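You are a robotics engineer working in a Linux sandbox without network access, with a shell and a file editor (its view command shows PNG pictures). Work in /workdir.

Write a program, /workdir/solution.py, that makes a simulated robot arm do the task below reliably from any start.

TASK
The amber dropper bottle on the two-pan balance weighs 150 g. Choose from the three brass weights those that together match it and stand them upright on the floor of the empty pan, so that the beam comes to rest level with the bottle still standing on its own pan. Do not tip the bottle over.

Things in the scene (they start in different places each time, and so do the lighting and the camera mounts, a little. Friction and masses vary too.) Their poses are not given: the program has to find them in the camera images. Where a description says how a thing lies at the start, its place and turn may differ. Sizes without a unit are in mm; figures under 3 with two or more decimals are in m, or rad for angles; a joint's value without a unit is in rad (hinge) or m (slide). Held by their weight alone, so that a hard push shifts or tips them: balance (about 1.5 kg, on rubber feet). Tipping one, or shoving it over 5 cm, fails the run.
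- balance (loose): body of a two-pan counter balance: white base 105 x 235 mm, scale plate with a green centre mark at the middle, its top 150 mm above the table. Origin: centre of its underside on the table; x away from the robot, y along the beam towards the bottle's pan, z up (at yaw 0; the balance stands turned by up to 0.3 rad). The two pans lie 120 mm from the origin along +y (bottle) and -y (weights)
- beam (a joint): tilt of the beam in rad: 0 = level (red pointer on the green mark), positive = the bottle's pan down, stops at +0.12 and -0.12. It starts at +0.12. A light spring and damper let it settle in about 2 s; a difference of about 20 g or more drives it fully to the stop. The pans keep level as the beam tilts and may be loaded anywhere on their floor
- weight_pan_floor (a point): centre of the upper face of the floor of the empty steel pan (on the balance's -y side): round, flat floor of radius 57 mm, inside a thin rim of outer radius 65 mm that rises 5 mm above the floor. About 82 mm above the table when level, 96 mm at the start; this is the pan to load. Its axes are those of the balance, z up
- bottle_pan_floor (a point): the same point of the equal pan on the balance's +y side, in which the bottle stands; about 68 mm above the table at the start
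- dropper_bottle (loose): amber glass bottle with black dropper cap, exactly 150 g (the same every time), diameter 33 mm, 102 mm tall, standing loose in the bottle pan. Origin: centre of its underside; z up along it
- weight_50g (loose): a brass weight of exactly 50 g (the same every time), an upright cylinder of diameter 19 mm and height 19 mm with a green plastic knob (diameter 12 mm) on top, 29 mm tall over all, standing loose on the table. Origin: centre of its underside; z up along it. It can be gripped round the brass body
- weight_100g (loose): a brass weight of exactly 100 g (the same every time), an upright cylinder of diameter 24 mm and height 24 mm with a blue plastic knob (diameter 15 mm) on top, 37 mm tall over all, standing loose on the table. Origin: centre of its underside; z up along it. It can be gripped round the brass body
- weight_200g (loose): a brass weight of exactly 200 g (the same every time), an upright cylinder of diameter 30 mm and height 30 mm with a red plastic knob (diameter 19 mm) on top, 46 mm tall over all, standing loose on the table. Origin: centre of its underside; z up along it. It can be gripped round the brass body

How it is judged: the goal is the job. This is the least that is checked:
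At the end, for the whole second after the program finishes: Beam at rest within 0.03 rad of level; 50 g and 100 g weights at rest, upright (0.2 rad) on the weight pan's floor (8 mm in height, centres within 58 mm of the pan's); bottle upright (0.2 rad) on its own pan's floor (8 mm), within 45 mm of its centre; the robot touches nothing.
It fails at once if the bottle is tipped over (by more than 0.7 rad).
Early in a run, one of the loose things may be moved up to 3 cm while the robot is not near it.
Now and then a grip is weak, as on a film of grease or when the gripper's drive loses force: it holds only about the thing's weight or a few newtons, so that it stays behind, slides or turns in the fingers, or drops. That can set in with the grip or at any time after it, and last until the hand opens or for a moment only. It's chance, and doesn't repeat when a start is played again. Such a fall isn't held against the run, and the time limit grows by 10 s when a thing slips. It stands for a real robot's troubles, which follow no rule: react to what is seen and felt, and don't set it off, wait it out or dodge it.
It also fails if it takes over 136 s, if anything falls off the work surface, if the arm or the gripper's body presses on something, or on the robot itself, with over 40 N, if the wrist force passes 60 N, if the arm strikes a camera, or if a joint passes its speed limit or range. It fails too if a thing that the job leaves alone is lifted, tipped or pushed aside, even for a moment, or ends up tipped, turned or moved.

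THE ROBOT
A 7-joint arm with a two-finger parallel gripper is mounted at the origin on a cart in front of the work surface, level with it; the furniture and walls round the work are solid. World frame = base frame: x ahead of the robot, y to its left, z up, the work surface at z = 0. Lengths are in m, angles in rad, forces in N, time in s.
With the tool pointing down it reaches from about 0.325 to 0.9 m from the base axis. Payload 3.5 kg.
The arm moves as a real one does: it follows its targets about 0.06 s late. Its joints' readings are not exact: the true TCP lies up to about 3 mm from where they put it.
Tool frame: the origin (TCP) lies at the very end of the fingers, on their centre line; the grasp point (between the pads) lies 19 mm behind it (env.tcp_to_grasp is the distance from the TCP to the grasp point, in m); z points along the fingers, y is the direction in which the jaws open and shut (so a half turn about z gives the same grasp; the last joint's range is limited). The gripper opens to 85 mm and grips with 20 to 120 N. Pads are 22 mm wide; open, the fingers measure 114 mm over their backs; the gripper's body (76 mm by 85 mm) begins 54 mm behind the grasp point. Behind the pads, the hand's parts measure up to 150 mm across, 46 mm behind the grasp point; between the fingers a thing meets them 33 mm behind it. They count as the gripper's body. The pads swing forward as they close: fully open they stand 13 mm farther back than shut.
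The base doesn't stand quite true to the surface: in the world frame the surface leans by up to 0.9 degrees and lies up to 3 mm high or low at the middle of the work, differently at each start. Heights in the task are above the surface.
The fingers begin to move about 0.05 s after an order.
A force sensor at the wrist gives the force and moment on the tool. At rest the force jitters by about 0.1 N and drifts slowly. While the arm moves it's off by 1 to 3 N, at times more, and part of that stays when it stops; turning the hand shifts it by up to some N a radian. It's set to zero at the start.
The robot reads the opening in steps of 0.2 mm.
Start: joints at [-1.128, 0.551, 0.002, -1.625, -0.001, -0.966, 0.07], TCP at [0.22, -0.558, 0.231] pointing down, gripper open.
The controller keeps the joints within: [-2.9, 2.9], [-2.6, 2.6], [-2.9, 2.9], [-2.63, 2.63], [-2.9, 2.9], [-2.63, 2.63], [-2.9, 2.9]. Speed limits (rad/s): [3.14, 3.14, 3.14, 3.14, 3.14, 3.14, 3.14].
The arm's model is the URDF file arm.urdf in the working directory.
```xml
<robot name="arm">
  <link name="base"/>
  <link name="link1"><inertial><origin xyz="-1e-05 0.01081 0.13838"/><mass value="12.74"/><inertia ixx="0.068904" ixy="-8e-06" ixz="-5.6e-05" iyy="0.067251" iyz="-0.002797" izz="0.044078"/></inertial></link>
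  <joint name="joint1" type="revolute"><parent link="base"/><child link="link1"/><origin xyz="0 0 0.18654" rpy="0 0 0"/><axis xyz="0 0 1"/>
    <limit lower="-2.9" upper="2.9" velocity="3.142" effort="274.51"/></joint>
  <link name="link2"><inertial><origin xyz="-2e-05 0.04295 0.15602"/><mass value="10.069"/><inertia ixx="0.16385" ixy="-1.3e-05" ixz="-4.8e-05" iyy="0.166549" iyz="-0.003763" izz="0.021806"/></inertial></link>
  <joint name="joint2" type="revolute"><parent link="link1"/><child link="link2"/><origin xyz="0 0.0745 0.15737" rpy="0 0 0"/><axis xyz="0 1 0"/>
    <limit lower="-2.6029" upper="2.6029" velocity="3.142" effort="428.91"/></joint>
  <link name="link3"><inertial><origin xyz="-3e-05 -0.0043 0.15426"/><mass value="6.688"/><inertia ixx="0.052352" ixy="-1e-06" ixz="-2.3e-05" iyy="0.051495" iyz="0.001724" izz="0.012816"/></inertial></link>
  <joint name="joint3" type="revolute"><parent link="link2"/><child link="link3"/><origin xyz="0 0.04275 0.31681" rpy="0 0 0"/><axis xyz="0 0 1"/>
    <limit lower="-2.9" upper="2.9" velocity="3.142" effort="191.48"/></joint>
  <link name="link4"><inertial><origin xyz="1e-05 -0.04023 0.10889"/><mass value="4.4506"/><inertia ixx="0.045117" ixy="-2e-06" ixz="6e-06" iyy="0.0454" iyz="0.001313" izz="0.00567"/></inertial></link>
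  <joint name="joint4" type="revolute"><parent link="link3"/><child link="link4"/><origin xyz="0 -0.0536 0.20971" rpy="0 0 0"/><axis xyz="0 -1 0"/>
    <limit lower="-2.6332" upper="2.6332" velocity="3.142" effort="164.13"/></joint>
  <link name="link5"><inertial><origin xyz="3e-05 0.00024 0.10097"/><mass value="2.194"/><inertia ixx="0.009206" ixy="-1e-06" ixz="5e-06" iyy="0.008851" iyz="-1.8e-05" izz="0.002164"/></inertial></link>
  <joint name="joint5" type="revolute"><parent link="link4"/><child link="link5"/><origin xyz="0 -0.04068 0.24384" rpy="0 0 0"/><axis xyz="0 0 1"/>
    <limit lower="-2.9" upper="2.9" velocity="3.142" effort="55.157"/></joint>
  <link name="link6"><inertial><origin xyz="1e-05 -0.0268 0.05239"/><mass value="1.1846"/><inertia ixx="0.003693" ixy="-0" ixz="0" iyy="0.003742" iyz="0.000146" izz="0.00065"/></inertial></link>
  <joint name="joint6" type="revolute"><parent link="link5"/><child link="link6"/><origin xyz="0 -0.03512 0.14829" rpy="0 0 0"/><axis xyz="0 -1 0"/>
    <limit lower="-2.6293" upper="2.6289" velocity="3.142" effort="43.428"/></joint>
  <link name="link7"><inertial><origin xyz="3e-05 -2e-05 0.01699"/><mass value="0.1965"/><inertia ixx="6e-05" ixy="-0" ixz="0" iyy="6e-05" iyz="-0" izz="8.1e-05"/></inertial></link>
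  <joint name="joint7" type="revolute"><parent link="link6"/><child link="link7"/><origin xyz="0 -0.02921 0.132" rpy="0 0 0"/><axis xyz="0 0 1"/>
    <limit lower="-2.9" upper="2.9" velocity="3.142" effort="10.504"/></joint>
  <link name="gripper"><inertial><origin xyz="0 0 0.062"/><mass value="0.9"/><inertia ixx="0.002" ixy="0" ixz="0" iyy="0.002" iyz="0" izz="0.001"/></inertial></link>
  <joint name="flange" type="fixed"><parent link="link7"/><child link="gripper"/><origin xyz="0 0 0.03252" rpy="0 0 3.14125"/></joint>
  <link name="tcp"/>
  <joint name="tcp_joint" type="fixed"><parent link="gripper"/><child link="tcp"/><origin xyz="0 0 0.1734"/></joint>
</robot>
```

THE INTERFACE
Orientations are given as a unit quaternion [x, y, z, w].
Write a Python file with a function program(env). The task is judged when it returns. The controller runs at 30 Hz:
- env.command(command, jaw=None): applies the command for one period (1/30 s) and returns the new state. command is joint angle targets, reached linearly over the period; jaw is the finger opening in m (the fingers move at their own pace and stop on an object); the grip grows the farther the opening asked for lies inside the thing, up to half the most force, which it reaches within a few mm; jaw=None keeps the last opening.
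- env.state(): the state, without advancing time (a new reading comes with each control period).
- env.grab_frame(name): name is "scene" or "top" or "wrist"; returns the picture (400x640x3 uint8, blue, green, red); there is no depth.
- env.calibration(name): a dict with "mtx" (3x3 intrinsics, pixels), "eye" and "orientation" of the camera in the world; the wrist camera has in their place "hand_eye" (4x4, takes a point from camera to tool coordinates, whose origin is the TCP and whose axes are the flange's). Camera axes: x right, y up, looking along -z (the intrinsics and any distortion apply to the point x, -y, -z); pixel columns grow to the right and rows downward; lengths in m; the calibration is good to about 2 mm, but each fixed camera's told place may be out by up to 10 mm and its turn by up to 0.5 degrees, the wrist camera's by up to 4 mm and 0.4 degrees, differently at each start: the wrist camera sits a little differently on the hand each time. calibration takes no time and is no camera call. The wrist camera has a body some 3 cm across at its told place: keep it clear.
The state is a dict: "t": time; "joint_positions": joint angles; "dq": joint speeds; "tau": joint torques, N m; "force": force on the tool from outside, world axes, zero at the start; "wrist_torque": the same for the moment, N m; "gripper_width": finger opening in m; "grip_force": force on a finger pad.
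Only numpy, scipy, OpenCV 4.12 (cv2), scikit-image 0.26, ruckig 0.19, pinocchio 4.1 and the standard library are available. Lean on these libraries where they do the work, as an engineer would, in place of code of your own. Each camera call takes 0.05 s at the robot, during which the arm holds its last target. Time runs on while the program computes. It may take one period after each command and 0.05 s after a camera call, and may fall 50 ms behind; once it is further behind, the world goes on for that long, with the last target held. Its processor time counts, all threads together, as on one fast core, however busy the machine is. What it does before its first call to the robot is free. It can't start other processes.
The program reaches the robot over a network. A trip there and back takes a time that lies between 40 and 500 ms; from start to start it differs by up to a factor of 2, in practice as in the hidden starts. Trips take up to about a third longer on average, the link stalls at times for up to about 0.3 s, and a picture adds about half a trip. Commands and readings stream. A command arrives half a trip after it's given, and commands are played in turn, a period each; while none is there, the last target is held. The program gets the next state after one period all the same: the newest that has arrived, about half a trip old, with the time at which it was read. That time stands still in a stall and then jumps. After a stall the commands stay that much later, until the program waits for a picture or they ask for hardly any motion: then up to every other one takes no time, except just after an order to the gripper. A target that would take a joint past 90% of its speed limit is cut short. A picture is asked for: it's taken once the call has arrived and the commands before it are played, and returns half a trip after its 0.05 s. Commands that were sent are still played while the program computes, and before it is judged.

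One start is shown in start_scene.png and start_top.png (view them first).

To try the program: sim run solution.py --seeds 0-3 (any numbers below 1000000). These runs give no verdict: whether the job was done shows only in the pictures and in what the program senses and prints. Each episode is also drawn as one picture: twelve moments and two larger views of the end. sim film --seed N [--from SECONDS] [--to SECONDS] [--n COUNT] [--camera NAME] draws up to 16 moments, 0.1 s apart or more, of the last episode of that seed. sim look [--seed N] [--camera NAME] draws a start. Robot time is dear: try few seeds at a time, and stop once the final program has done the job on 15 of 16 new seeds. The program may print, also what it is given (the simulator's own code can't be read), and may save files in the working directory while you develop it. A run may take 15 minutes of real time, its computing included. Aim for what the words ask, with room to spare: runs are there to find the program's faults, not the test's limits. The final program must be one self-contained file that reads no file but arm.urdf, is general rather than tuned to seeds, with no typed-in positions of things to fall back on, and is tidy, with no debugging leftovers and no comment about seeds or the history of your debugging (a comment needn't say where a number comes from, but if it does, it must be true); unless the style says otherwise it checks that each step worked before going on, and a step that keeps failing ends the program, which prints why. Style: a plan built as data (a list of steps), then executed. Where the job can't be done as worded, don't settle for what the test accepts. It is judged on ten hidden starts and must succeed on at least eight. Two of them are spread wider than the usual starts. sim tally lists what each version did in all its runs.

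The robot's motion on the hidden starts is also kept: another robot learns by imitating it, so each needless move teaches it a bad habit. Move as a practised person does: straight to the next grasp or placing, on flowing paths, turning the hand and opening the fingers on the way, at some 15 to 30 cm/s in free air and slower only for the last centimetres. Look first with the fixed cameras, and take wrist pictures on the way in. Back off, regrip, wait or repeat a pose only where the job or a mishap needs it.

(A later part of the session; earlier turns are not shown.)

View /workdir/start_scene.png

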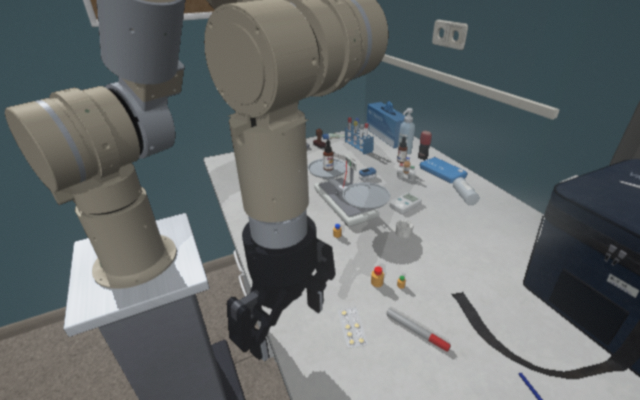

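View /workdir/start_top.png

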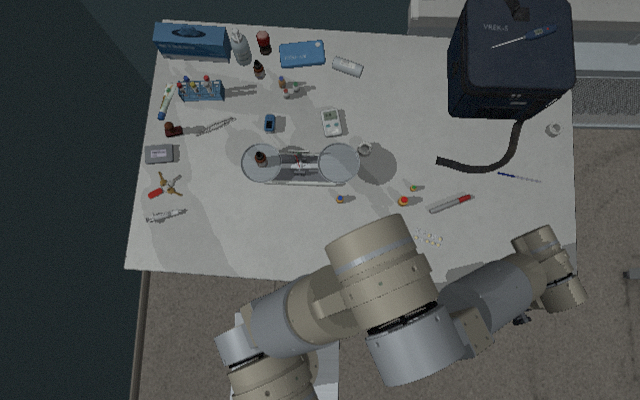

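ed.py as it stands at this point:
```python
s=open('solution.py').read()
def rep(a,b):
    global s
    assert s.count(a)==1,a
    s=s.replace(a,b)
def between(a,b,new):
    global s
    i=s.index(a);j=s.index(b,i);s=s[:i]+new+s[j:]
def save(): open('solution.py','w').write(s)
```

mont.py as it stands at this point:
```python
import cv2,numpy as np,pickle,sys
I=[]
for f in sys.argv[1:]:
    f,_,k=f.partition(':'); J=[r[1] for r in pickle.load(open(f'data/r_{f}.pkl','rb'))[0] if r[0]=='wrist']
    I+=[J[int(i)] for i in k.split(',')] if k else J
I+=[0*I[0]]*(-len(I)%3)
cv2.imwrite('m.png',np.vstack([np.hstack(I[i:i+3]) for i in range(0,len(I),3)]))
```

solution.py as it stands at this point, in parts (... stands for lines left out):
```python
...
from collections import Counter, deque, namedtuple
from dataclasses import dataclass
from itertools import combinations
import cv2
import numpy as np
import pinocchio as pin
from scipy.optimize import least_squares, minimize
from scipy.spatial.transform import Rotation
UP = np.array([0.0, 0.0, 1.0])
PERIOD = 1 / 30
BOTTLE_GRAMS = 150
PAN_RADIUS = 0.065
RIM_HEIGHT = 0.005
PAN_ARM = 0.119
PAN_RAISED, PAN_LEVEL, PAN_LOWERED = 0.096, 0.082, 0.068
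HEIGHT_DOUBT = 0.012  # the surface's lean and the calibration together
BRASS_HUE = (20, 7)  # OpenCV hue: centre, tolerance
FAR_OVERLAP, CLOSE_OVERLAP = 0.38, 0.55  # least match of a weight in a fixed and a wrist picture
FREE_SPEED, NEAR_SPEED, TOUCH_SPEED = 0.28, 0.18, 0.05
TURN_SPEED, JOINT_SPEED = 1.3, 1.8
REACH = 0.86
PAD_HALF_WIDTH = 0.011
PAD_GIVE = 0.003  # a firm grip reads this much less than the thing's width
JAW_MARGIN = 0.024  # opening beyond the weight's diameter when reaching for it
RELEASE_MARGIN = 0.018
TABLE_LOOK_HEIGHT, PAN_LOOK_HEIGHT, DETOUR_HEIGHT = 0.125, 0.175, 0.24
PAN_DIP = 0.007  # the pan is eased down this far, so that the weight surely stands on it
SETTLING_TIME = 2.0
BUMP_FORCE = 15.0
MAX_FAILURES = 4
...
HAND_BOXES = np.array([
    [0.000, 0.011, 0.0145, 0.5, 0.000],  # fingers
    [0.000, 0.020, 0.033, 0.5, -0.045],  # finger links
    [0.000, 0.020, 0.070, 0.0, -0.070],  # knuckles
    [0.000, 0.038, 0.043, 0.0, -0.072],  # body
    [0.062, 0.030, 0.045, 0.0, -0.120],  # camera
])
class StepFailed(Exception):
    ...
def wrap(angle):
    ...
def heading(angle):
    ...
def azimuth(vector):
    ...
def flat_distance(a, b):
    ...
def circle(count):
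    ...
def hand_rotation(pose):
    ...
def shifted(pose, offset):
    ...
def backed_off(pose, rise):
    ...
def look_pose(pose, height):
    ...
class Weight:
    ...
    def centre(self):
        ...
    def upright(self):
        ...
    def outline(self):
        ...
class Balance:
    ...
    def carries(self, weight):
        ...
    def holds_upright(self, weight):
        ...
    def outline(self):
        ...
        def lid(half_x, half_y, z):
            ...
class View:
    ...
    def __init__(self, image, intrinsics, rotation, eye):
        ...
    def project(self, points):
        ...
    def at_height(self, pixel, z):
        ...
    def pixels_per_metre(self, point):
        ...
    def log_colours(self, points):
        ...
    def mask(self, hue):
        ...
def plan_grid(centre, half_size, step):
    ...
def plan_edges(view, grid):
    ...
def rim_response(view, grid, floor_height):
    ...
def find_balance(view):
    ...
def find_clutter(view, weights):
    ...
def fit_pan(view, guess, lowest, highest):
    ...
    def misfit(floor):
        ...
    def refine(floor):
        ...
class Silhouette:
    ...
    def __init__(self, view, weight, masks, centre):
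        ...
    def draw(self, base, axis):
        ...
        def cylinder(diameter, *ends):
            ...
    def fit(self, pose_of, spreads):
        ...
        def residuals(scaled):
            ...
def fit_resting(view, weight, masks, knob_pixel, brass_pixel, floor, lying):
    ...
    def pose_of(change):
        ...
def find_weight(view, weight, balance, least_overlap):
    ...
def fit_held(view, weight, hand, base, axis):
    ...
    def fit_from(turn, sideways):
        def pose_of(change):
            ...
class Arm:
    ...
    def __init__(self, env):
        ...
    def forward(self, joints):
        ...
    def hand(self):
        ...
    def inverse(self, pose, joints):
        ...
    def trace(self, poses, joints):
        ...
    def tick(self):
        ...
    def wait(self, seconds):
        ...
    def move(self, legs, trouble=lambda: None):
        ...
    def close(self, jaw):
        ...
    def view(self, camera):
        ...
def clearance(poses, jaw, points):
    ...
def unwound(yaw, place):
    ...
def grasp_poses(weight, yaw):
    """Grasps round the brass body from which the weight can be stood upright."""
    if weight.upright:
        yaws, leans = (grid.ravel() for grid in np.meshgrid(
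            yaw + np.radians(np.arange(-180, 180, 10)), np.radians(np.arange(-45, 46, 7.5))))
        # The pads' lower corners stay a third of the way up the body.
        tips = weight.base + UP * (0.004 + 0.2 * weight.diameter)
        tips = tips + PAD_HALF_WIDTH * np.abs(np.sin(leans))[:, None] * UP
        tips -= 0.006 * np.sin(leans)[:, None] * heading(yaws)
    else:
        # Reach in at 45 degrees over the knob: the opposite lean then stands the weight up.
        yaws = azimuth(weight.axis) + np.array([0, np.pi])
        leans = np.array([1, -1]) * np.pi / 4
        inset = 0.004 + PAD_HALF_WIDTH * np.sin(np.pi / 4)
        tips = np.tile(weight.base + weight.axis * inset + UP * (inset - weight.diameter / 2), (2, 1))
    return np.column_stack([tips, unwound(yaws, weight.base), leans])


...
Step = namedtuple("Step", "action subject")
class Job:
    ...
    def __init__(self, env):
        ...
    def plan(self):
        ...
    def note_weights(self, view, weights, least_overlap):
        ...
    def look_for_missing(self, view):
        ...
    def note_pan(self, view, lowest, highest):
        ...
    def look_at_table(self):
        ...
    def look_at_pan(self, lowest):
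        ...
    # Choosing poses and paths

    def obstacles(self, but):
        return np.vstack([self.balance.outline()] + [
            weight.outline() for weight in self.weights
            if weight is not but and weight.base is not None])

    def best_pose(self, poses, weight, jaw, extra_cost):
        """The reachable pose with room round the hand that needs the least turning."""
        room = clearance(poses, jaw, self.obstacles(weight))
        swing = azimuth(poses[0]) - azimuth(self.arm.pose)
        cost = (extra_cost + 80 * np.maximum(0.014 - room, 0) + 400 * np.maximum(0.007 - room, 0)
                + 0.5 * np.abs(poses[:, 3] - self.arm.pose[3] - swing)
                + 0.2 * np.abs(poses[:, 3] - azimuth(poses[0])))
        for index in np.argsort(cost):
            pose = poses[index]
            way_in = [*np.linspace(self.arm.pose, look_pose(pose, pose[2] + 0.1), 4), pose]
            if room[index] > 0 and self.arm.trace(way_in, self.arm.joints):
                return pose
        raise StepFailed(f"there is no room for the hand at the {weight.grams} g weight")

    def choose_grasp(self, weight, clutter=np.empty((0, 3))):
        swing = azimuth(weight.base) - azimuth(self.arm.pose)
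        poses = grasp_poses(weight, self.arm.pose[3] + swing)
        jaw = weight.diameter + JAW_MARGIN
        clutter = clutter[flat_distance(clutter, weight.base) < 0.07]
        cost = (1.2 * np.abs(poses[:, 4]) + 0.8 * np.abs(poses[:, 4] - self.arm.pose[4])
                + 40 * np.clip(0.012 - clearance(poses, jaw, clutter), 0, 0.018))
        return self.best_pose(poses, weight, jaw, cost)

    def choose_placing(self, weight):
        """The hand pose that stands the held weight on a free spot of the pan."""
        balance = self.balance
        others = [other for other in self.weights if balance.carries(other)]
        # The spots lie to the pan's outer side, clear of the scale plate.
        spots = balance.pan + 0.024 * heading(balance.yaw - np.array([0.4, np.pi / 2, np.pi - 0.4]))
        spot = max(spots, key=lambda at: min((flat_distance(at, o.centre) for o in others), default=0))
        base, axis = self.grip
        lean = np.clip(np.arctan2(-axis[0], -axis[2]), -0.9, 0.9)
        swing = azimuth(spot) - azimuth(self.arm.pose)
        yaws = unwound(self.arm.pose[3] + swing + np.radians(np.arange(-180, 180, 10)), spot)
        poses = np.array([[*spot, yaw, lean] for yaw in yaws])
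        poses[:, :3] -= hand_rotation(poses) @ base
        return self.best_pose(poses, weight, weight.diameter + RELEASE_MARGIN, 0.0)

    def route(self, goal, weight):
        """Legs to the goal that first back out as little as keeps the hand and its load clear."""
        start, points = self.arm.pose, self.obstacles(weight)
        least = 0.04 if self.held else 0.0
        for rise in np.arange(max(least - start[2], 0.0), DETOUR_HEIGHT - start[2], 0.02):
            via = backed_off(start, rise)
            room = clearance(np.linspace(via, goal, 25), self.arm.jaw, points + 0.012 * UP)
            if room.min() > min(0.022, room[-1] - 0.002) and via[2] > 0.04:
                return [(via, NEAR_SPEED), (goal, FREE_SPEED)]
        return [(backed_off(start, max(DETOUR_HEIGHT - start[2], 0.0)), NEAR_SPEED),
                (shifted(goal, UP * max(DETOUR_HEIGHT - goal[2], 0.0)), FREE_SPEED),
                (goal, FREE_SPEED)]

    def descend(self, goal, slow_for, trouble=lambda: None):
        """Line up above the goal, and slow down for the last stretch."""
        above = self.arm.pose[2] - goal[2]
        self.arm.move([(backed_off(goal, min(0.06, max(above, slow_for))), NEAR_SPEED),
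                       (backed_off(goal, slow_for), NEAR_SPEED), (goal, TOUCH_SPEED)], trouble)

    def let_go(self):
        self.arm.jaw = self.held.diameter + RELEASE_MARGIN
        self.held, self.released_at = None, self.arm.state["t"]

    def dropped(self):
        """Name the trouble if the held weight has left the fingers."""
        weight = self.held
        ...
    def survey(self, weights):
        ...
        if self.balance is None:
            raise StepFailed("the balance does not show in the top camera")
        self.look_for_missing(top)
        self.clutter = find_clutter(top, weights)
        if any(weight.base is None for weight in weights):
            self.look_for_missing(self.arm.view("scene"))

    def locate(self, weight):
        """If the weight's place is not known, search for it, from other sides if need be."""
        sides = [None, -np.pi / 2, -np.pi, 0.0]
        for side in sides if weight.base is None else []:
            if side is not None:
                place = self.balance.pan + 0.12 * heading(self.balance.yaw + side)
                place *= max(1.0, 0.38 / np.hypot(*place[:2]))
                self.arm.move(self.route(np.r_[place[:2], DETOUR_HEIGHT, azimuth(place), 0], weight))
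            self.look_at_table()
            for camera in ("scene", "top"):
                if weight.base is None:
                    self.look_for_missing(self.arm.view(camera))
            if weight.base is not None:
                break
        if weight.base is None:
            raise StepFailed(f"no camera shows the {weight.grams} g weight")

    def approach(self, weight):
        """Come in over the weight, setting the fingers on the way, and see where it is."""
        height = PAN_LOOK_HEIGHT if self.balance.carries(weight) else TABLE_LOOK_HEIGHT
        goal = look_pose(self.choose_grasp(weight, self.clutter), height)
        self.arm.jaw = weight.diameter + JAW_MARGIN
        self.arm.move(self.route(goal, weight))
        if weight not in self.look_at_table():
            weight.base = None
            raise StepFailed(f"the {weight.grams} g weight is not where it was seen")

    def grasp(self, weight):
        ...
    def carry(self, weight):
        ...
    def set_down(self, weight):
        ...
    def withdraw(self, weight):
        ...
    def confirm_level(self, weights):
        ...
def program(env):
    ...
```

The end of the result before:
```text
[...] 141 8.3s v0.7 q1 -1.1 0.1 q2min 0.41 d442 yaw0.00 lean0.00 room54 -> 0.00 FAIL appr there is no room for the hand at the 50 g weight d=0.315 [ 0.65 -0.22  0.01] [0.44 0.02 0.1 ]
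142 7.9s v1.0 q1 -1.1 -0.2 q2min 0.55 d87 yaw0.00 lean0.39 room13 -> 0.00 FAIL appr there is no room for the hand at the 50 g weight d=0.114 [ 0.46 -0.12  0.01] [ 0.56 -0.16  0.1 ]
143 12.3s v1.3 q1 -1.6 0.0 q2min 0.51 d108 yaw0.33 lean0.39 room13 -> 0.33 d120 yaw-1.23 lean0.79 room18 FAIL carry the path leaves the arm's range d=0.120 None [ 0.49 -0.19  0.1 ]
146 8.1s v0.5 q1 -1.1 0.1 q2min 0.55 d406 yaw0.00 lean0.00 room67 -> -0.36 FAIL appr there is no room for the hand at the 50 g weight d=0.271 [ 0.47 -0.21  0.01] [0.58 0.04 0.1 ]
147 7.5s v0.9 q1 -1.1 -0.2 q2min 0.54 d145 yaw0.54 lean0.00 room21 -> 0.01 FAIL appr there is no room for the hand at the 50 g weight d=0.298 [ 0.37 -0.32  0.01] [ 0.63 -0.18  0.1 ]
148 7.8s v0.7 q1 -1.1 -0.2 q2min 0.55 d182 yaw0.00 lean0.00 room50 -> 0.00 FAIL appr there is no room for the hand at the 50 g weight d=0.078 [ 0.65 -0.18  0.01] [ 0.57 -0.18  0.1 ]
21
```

```bash
cd /workdir; python3 - <<'E'
from ed import *
between("    def route(","    def descend(",'''    def route(self, goal, weight):
        """Legs to the goal that first rise as little as keeps the hand and its load clear."""
        arm, start = self.arm, self.arm.pose
        points = self.obstacles(weight) + 0.012 * UP  # a load hangs below the fingertips

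        def clear(end, via):
            room = clearance(np.linspace(end, via, 20), arm.jaw, points)
            return room.min() > min(0.022, room[0] - 0.002)

        for rise in np.arange(max(0.045 - start[2], 0.0), DETOUR_HEIGHT - start[2], 0.02):
            for via in (backed_off(start, rise), shifted(start, rise * UP)):
                if (clear(goal, via) and clear(start, via)
                        and arm.trace(np.linspace(via, goal, 13), arm.joints)):
                    return [(via, NEAR_SPEED), (goal, FREE_SPEED)]
        # Otherwise cross above everything, with the hand upright.
        return [(backed_off(start, max(TABLE_LOOK_HEIGHT - start[2], 0.0)), NEAR_SPEED),
                (np.r_[start[:2], DETOUR_HEIGHT, start[3], 0], FREE_SPEED),
                (np.r_[goal[:2], DETOUR_HEIGHT, goal[3], 0], FREE_SPEED),
                (goal, FREE_SPEED)]

''')
rep("def best_pose(self, poses, weight, jaw, extra_cost):","def best_pose(self, poses, weight, jaw, extra_cost, stand_off):")
rep("look_pose(pose, pose[2] + 0.1), 4)","look_pose(pose, pose[2] + stand_off), 6)")
rep("return self.best_pose(poses, weight, jaw, cost)","return self.best_pose(poses, weight, jaw, cost, 0.12 if weight.upright else LINE_UP)")
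rep("RELEASE_MARGIN, 0.0)","RELEASE_MARGIN, 0.0, 0.08)")
rep("min(0.06, max(above, slow_for))","min(LINE_UP, max(above, slow_for))")
rep("PAN_DIP =","LINE_UP = 0.06  # the hand comes straight in from this far above its goal\nPAN_DIP =")
rep("""        goal = look_pose(self.choose_grasp(weight, self.clutter), height)
""","""        if weight.upright:
            goal = look_pose(self.choose_grasp(weight, self.clutter), height)
        else:  # which way a fallen weight points shows best from straight above
            goal = look_pose(np.r_[weight.centre, azimuth(weight.centre), 0], height)
""")
between("        # Reach in at 45","    return np.column_stack",'''        # Reach in aslant over the knob: a quarter turn about the jaws then stands the weight up.
        slants = np.radians(np.tile([45, 38, 52], 2))
        yaws = azimuth(weight.axis) + np.repeat([0, np.pi], 3)
        leans = slants * np.repeat([1, -1], 3)
        tips = (weight.base + np.outer(0.003 + PAD_HALF_WIDTH * np.cos(slants), weight.axis)
                + np.outer(0.003 + PAD_HALF_WIDTH * np.sin(slants) - weight.diameter / 2, UP))
''')
rep("-0.9, 0.9)","-0.92, 0.92)")
between("    def locate(","    def approach(",'''    def locate(self, weight):
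        """Search for a hidden or dropped weight: from here first, then round the pan."""
        for side in (None, -np.pi / 2, -np.pi, 0.0):
            if side is not None:
                place = self.balance.pan + 0.12 * heading(self.balance.yaw + side)
                place *= max(1.0, 0.38 / np.hypot(*place[:2]))
                self.arm.move(self.route(np.r_[place[:2], DETOUR_HEIGHT, azimuth(place), 0], weight))
            self.look_at_table()
            for camera in ("scene", "top"):
                if weight.base is None:
                    self.look_for_missing(self.arm.view(camera))
            if weight.base is not None:
                return
        raise StepFailed(f"no camera shows the {weight.grams} g weight")

''')
rep("DETOUR_HEIGHT - start[2], 0.02):","max(0.2 - start[2], 0.01), 0.02):")
save()
E
OMP_NUM_THREADS=1 python3 off.py | tail -18; cat solution.py devtail.py > dev.py; sim run dev.py --seeds 0-3
```

```text
113 8.9s v0.6 q1 -1.1 -0.3 q2min 0.42 d246 yaw0.00 lean0.00 room40 -> 0.00 FAIL appr there is no room for the hand at the 50 g weight d=0.215 [ 0.38 -0.37  0.01] [ 0.43 -0.16  0.1 ]
115 8.7s v0.6 q1 -1.1 0.0 q2min 0.43 d249 yaw0.00 lean0.00 room27 -> 0.18 FAIL appr there is no room for the hand at the 50 g weight d=0.163 [ 0.38 -0.14  0.01] [ 0.5  -0.03  0.1 ]
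117 8.2s v0.6 q1 -1.1 -0.3 q2min 0.47 d253 yaw0.00 lean0.00 room64 -> -0.18 FAIL appr there is no room for the hand at the 50 g weight d=0.139 [ 0.38 -0.22  0.01] [ 0.51 -0.17  0.1 ]
120 9.9s v1.0 q1 -1.1 -0.1 q2min 0.46 d120 yaw-1.07 lean0.00 room15 -> -0.03 FAIL appr there is no room for the hand at the 50 g weight d=0.349 [ 0.65 -0.41  0.01] [ 0.48 -0.11  0.1 ]
122 11.4s v1.3 q1 -1.1 0.1 q2min 0.49 d212 yaw0.00 lean0.00 room62 -> 0.00 d99 yaw0.99 lean0.91 room0 FAIL carry the path leaves the arm's range d=0.099 None [ 0.59 -0.12  0.1 ]
123 11.2s v1.0 q1 -1.1 -0.1 q2min 0.29 d325 yaw0.00 lean0.00 room66 -> -0.18 d148 yaw-0.97 lean0.66 room79 FAIL carry there is no room for the hand at the 50 g weight d=0.148 None [ 0.41 -0.08  0.1 ]
126 8.4s v0.6 q1 -1.1 -0.1 q2min 0.46 d293 yaw0.00 lean0.00 room74 -> -0.36 FAIL appr the path leaves the arm's range d=0.135 [ 0.39 -0.17  0.01] [ 0.52 -0.11  0.1 ]
127 9.3s v1.6 q1 -1.5 -0.2 q2min 0.3 d94 yaw1.15 lean-0.39 room18 -> 0.48 FAIL appr there is no room for the hand at the 50 g weight d=0.105 [ 0.6  -0.2   0.01] [ 0.5 -0.2  0.1]
128 9.3s v0.7 q1 -1.1 0.0 q2min 0.4 d243 yaw-0.54 lean0.00 room16 -> -0.56 FAIL appr there is no room for the hand at the 50 g weight d=0.277 [ 0.35 -0.23  0.01] [ 0.55 -0.04  0.1 ]
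136 8.9s v0.8 q1 -1.1 -0.2 q2min 0.44 d184 yaw0.00 lean0.00 room49 -> 0.00 FAIL appr there is no room for the hand at the 50 g weight d=0.163 [ 0.39 -0.11  0.01] [ 0.55 -0.17  0.1 ]
138 9.4s v0.7 q1 -1.1 -0.1 q2min 0.49 d158 yaw0.00 lean0.00 room28 -> 0.00 FAIL appr there is no room for the hand at the 50 g weight d=0.147 [ 0.66 -0.28  0.01] [ 0.65 -0.14  0.1 ]
141 10.0s v0.7 q1 -1.1 0.1 q2min 0.4 d442 yaw0.00 lean0.00 room54 -> 0.00 FAIL appr the path leaves the arm's range d=0.315 [ 0.65 -0.22  0.01] [0.44 0.02 0.1 ]
142 9.8s v1.2 q1 -1.1 -0.2 q2min 0.36 d87 yaw0.00 lean0.39 room13 -> 0.00 FAIL appr there is no room for the hand at the 50 g weight d=0.114 [ 0.46 -0.12  0.01] [ 0.56 -0.16  0.1 ]
143 19.6s v2.0 q1 -2.1 -0.0 q2min 0.33 d108 yaw0.33 lean0.39 room13 -> 0.33 d120 yaw-1.23 lean0.79 room18 -> 1.03
146 20.3s v1.7 q1 -1.7 0.5 q2min 0.52 d406 yaw0.00 lean0.00 room67 -> -0.36 d271 yaw3.02 lean0.66 room61 -> 0.91
147 9.2s v0.9 q1 -1.1 -0.2 q2min 0.52 d145 yaw0.54 lean0.00 room21 -> 0.01 FAIL appr there is no room for the hand at the 50 g weight d=0.298 [ 0.37 -0.32  0.01] [ 0.63 -0.18  0.1 ]
148 12.4s v1.1 q1 -1.1 -0.2 q2min 0.55 d182 yaw0.00 lean0.00 room50 -> 0.00 d78 yaw-0.43 lean0.66 room24 FAIL carry the path leaves the arm's range d=0.078 None [ 0.57 -0.18  0.1 ]
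16
seed 0: ran (13.72 s, 0.61 s of it while the program computed)
  peaks (forces smoothed over 0.04 s; joint_speed as a share of its limit): {'wrist_N': 8.04, 'joint_speed': 0.39}
  printed:
    0.5 survey [ 0.221 -0.558  0.231 -1.195  0.   ] w0.0855 f0 pan [ 0.494 -0.146  0.096] 200:[ 0.5413 -0.2493  0.    ] 100:[ 0.4818 -0.2382 -0.    ] 50:[ 0.4231 -0.1619  0.    ]
    3.5 approach [ 0.479 -0.267  0.125 -1.682  0.393] w0.0481 f0 pan [ 0.494 -0.146  0.096] 200:[ 0.5373 -0.2394 -0.    ] 100:[ 0.4759 -0.2294  0.    ] 50:[ 0.4146 -0.1507 -0.    ]
    5.7 grasp [ 0.476 -0.227  0.013 -1.797  0.393] w0.0215 f60 pan [ 0.494 -0.146  0.096] [ 0.0071 -0.      0.0111] [-0.3827  0.     -0.9239]
    8.1 carry [ 0.513 -0.171  0.175 -1.483  0.393] w0.0215 f59 pan [ 0.4866 -0.1398  0.0976] [0.0064 0.0018 0.0095] [-0.3827  0.     -0.9239]
    10.2 set_down [ 0.504 -0.153  0.102 -0.586  0.393] w0.0215 f59 pan [ 0.4866 -0.1398  0.0976] [0.0064 0.0018 0.0095] [-0.3827  0.     -0.9239]
    11.9 withdraw [ 0.517 -0.161  0.175 -0.586  0.393] w0.0420 f0 pan [ 0.4846 -0.1423  0.0987] 200:[ 0.5326 -0.2451  0.    ] 100:[ 0.5056 -0.1544  0.0987] 50:[ 0.4146 -0.1507 -0.    ]
    11.9 approach [ 0.517 -0.161  0.175 -0.586  0.393] w0.0420 f0 pan [ 0.4846 -0.1423  0.0987] 200:[ 0.5326 -0.2451  0.    ] 100:[ 0.5056 -0.1544  0.0987] 50:[ 0.4146 -0.1507 -0.    ]
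    approach: the path leaves the arm's range
    11.9 approach [ 0.517 -0.161  0.175 -0.586  0.393] w0.0420 f0 pan [ 0.4846 -0.1423  0.0987] 200:[ 0.5326 -0.2451  0.    ] 100:[ 0.5056 -0.1544  0.0987] 50:[ 0.4146 -0.1507 -0.    ]
    approach: the path leaves the arm's range
    11.9 approach [ 0.517 -0.161  0.175 -0.586  0.393] w0.0420 f0 pan [ 0.4846 -0.1423  0.0987] 200:[ 0.5326 -0.2451  0.    ] 100:[ 0.5056 -0.1544  0.0987] 50:[ 0.4146 -0.1507 -0.    ]
    approach: the path leaves the arm's range
    11.9 approach [ 0.517 -0.161  0.175 -0.586  0.393] w0.0420 f0 pan [ 0.4846 -0.1423  0.0987] 200:[ 0.5326 -0.2451  0.    ] 100:[ 0.5056 -0.1544  0.0987] 50:[ 0.4146 -0.1507 -0.    ]
    approach: the path leaves the arm's range
    Giving up: approach keeps failing.
    data/r_2121319.pkl
seed 1: ran (27.82 s, 1.05 s of it while the program computed)
  peaks (forces smoothed over 0.04 s; joint_speed as a share of its limit): {'wrist_N': 6.47, 'joint_speed': 0.37}
  printed:
    0.5 survey [ 0.219 -0.554  0.224 -1.196  0.   ] w0.0855 f0 pan [0.61  0.096 0.096] 200:[ 0.4539 -0.2316  0.    ] 100:[ 0.59   -0.1907 -0.    ] 50:[ 0.4361 -0.304   0.    ]
    4.0 approach [ 0.576 -0.186  0.125 -0.313  0.   ] w0.0481 f0 pan [0.61  0.096 0.096] 200:[ 0.4539 -0.2316  0.    ] 100:[ 0.5977 -0.1989  0.    ] 50:[ 0.4395 -0.3142 -0.    ]
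    6.3 grasp [ 0.598 -0.199  0.009 -0.322  0.   ] w0.0213 f59 pan [0.61  0.096 0.096] [ 0.     -0.      0.0088] [-0. -0. -1.]
    9.1 carry [0.62  0.088 0.175 0.319 0.   ] w0.0213 f59 pan [0.614  0.0892 0.0915] [-0.0008 -0.0029  0.0084] [-0. -0. -1.]
    10.9 set_down [ 0.638  0.083  0.093 -0.212  0.   ] w0.0213 f59 pan [0.614  0.0892 0.0915] [-0.0008 -0.0029  0.0084] [-0. -0. -1.]
    12.8 withdraw [ 0.623  0.086  0.175 -0.212  0.   ] w0.0420 f0 pan [0.6148 0.0908 0.0921] 200:[ 0.4539 -0.2316  0.    ] 100:[0.6368 0.087  0.0921] 50:[ 0.4395 -0.3142 -0.    ]
    15.9 approach [ 0.425 -0.318  0.125  0.252  0.   ] w0.0429 f0 pan [0.6148 0.0908 0.0921] 200:[ 0.4597 -0.2389  0.    ] 100:[0.6368 0.087  0.0921] 50:[ 0.4323 -0.3307 -0.    ]
    18.2 grasp [ 0.432 -0.331  0.008  0.241  0.   ] w0.0160 f59 pan [0.6148 0.0908 0.0921] [0.     0.     0.0078] [-0. -0. -1.]
    21.5 carry [0.584 0.067 0.175 0.672 0.   ] w0.0160 f59 pan [0.614  0.0884 0.0922] [-0.0034 -0.0015  0.0125] [-0. -0. -1.]
    23.3 set_down [0.599 0.074 0.091 0.507 0.   ] w0.0148 f59 pan [0.614  0.0884 0.0922] [-0.0034 -0.0015  0.0125] [-0. -0. -1.]
    25.1 withdraw [0.586 0.067 0.175 0.507 0.   ] w0.0370 f0 pan [0.6129 0.0886 0.0772] 200:[ 0.4597 -0.2389  0.    ] 100:[0.6364 0.0847 0.0772] 50:[0.5957 0.0755 0.0772]
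    The weights stand on the pan and the beam is level.
    data/r_2247773.pkl
seed 2: ran (33.48 s, 0.82 s of it while the program computed)
  peaks (forces smoothed over 0.04 s; joint_speed as a share of its limit): {'wrist_N': 9.47, 'joint_speed': 0.24}
  printed:
    1.5 survey [ 0.22  -0.555  0.229 -1.195  0.   ] w0.0855 f0 pan [0.502 0.038 0.096] 200:[ 0.5642 -0.2993  0.    ] 100:[ 0.3231 -0.4037 -0.    ] 50:[ 0.5378 -0.2192  0.    ]
    3.7 approach [ 0.314 -0.392  0.125 -0.897  0.   ] w0.0481 f0 pan [0.502 0.038 0.096] 200:[ 0.5642 -0.2993  0.    ] 100:[ 0.3364 -0.3772  0.    ] 50:[ 0.5378 -0.2192  0.    ]
    6.0 grasp [ 0.336 -0.377  0.009 -0.844  0.   ] w0.0209 f60 pan [0.502 0.038 0.096] [ 0.     -0.      0.0088] [-0. -0. -1.]
    7.5 carry [ 0.42  -0.181  0.109 -0.409  0.   ] w0.0091 f0 pan [0.502 0.038 0.096] [ 0.     -0.      0.0088] [-0. -0. -1.]
    carry: the 100 g weight slipped out of the fingers
    9.3 approach [ 0.524 -0.213  0.125 -0.388  0.   ] w0.0429 f0 pan [0.502 0.038 0.096] 200:[ 0.553  -0.2978  0.    ] 100:[ 0.3367 -0.3767  0.    ] 50:[ 0.5253 -0.218  -0.    ]
    11.5 grasp [ 0.525 -0.218  0.008 -0.395  0.   ] w0.0156 f59 pan [0.502 0.038 0.096] [ 0.     -0.      0.0078] [-0. -0. -1.]
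    14.2 carry [0.506 0.023 0.175 0.044 0.   ] w0.0156 f59 pan [0.4871 0.0365 0.0925] [-0.0005  0.0001  0.0066] [-0. -0. -1.]
    15.7 set_down [0.507 0.022 0.092 0.043 0.   ] w0.0156 f59 pan [0.4871 0.0365 0.0925] [-0.0005  0.0001  0.0066] [-0. -0. -1.]
    17.7 withdraw [0.492 0.022 0.175 0.043 0.   ] w0.0370 f0 pan [0.4871 0.0368 0.0942] 200:[ 0.553  -0.2978  0.    ] 100:[ 0.3367 -0.3767  0.    ] 50:[0.5059 0.0221 0.0942]
    21.7 approach [ 0.327 -0.366  0.125 -0.843  0.   ] w0.0481 f0 pan [0.4871 0.0368 0.0942] 200:[ 0.5541 -0.2963  0.    ] 100:[ 0.3375 -0.3767  0.    ] 50:[0.5058 0.022  0.0942]
    24.0 grasp [ 0.338 -0.377  0.009 -0.842  0.   ] w0.0211 f59 pan [0.4871 0.0368 0.0942] [ 0.     -0.      0.0088] [-0. -0. -1.]
    27.2 carry [0.448 0.032 0.175 0.07  0.   ] w0.0211 f59 pan [0.4878 0.0363 0.0918] [-0.0007 -0.      0.0089] [-0. -0. -1.]
    28.8 set_down [0.465 0.032 0.087 0.068 0.   ] w0.0211 f59 pan [0.4878 0.0363 0.0918] [-0.0007 -0.      0.0089] [-0. -0. -1.]
    30.8 withdraw [0.45  0.031 0.175 0.068 0.   ] w0.0420 f0 pan [0.4866 0.0359 0.0788] 200:[ 0.5541 -0.2963  0.    ] 100:[0.4616 0.0309 0.0788] 50:[0.5064 0.0215 0.0788]
    The weights stand on the pan and the beam is level.
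    data/r_1924071.pkl
seed 3: ran (22.8 s, 1.05 s of it while the program computed)
  peaks (forces smoothed over 0.04 s; joint_speed as a share of its limit): {'wrist_N': 7.14, 'joint_speed': 0.19}
  printed:
    0.3 survey [ 0.219 -0.554  0.224 -1.195  0.   ] w0.0855 f0 pan [ 0.43  -0.036  0.096] 200:[ 0.6421 -0.2724  0.    ] 100:[ 0.5206 -0.3318 -0.    ] 50:[ 0.486  -0.2628  0.    ]
    3.0 approach [ 0.507 -0.326  0.125 -0.394  0.   ] w0.0481 f0 pan [ 0.43  -0.036  0.096] 200:[ 0.6414 -0.2601  0.    ] 100:[ 0.5199 -0.3209  0.    ] 50:[ 0.4852 -0.2516 -0.    ]
    5.0 grasp [ 0.52  -0.321  0.009 -0.375  0.   ] w0.0211 f59 pan [ 0.43  -0.036  0.096] [0.     0.     0.0088] [-0. -0. -1.]
    7.6 carry [ 0.438 -0.046  0.175  0.08   0.   ] w0.0211 f59 pan [ 0.4341 -0.0181  0.0926] [-0.0036  0.0017  0.0169] [-0. -0. -1.]
    9.2 set_down [ 0.46  -0.024  0.102  0.126  0.   ] w0.0211 f59 pan [ 0.4341 -0.0181  0.0926] [-0.0036  0.0017  0.0169] [-0. -0. -1.]
    10.7 withdraw [ 0.445 -0.026  0.175  0.126  0.   ] w0.0420 f0 pan [ 0.4348 -0.0185  0.0904] 200:[ 0.6414 -0.2601  0.    ] 100:[ 0.4579 -0.0241  0.0904] 50:[ 0.4652 -0.2503  0.    ]
    12.7 approach [ 0.451 -0.246  0.125 -0.309  0.   ] w0.0429 f0 pan [ 0.4348 -0.0185  0.0904] 200:[ 0.6414 -0.2601  0.    ] 100:[ 0.4579 -0.0241  0.0904] 50:[ 0.4658 -0.2508 -0.    ]
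    14.8 grasp [ 0.466 -0.251  0.008 -0.304  0.   ] w0.0152 f59 pan [ 0.4348 -0.0185  0.0904] [ 0.     -0.      0.0078] [-0. -0. -1.]
    17.0 carry [ 0.399 -0.033  0.175  0.295  0.   ] w0.0152 f59 pan [ 0.4344 -0.0183  0.0907] [-0.0022  0.0016  0.014 ] [-0. -0. -1.]
    18.7 set_down [ 0.414 -0.026  0.091  0.309  0.   ] w0.0152 f59 pan [ 0.4344 -0.0183  0.0907] [-0.0022  0.0016  0.014 ] [-0. -0. -1.]
    20.2 withdraw [ 0.4   -0.031  0.175  0.309  0.   ] w0.0370 f0 pan [ 0.4351 -0.0196  0.0786] 200:[ 0.6414 -0.2601  0.    ] 100:[ 0.459  -0.0244  0.0786] 50:[ 0.4126 -0.0265  0.0786]
    The weights stand on the pan and the beam is level.
    data/r_1889843.pkl
seed 0 drawn, picture: /workdir/pics/film_11_0.png
seed 1 drawn, picture: /workdir/pics/film_11_1.png
seed 2 drawn, picture: /workdir/pics/film_11_2.png
seed 3 drawn, picture: /workdir/pics/film_11_3.png
4 run
```

```bash
cd /workdir; python3 mont.py 2121319:0,1,2 2247773:1,4,6 1889843:1,4,6 1924071:2,5,7
python3 -c "
import pickle,core,numpy as np
np.set_printoptions(precision=2,suppress=True)
for f in ('1924071','2247773','1889843'):
  print(f);r,l=pickle.load(open(f'data/r_{f}.pkl','rb'));p=0
  for q,j,s in l:
    if abs(s['grip_force']-p)>2: print('%.2f %.4f %.4f %.3f %.4f %.1f'%(s['t'],core.fk(q).translation[2],core.fk(s['joint_positions']).translation[2],j,s['gripper_width'],s['grip_force']),s['force']);p=s['grip_force']
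"
```

View /workdir/m.png

View /workdir/pics/film_11_3.png

```text
1924071
5.92 0.0088 0.0095 0.009 0.0209 59.1 [-0.75 -0.16  0.42]
6.16 0.0110 0.0093 0.009 0.0221 31.4 [ 0.59 -0.33 -0.34]
6.19 0.0126 0.0090 0.009 0.0232 10.5 [0.13 0.2  1.04]
6.20 0.0149 0.0090 0.009 0.0234 7.1 [0.59 0.27 0.35]
6.22 0.0178 0.0089 0.009 0.0236 4.2 [0.4  0.09 0.28]
6.35 0.0294 0.0088 0.009 0.0238 2.1 [0.34 0.38 0.31]
6.90 0.0795 0.0214 0.009 0.0209 0.0 [-0.21 -0.09 -0.01]
11.46 0.0078 0.0084 0.006 0.0158 61.2 [-1.61  1.94  7.39]
11.50 0.0078 0.0085 0.006 0.0156 58.6 [-0.43  0.12  0.6 ]
16.14 0.1251 0.0924 0.037 0.0181 10.0 [0.05 0.28 1.67]
16.18 0.1305 0.0923 0.037 0.0227 0.0 [-0.24  0.42  0.25]
23.89 0.0088 0.0092 0.009 0.0225 27.3 [ 0.72  1.6  14.84]
23.93 0.0088 0.0096 0.009 0.0211 58.7 [ 1.4  -2.38 -0.73]
29.29 0.1143 0.0865 0.042 0.0217 43.7 [-0.16  0.18 -0.07]
29.32 0.1196 0.0865 0.042 0.0258 0.0 [ 0.12  0.14 -0.12]
2247773
6.21 0.0088 0.0093 0.009 0.0234 3.7 [0.57 1.65 2.9 ]
6.23 0.0088 0.0096 0.009 0.0213 59.5 [-2.19  1.96  0.38]
11.35 0.1205 0.0931 0.042 0.0248 0.0 [ 0.8   0.74 -0.07]
18.11 0.0078 0.0085 0.006 0.0160 58.5 [0.88 1.68 0.3 ]
21.73 0.1749 0.1750 0.006 0.0171 31.6 [ 0.31  1.15 -0.27]
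21.78 0.1746 0.1750 0.006 0.0185 5.3 [ 0.2   1.38 -0.54]
21.86 0.1729 0.1750 0.006 0.0185 3.2 [ 0.15  1.54 -0.11]
21.89 0.1714 0.1750 0.006 0.0150 62.4 [ 0.12  1.12 -1.11]
21.92 0.1693 0.1750 0.006 0.0148 58.6 [ 0.18  1.37 -0.46]
23.64 0.1237 0.0907 0.037 0.0173 14.0 [0.15 1.28 0.81]
23.67 0.1291 0.0907 0.037 0.0207 0.0 [0.35 1.2  0.23]
1889843
4.89 0.0088 0.0093 0.009 0.0225 26.9 [ 0.19  1.99 13.88]
4.92 0.0088 0.0097 0.009 0.0211 58.6 [ 0.01  0.11 -0.98]
9.43 0.1065 0.1026 0.042 0.0217 42.8 [-0.41  0.26 -0.03]
9.46 0.1089 0.1026 0.042 0.0258 0.0 [-0.49 -0.07 -0.1 ]
14.65 0.0078 0.0082 0.006 0.0185 2.7 [-0.03 -0.28  1.12]
14.69 0.0078 0.0085 0.006 0.0152 58.6 [ 0.79 -0.58 -0.66]
18.92 0.0948 0.0907 0.037 0.0167 27.5 [-0.13  0.1  -0.41]
18.95 0.0972 0.0907 0.037 0.0211 0.0 [-0.22  0.24 -0.35]
```

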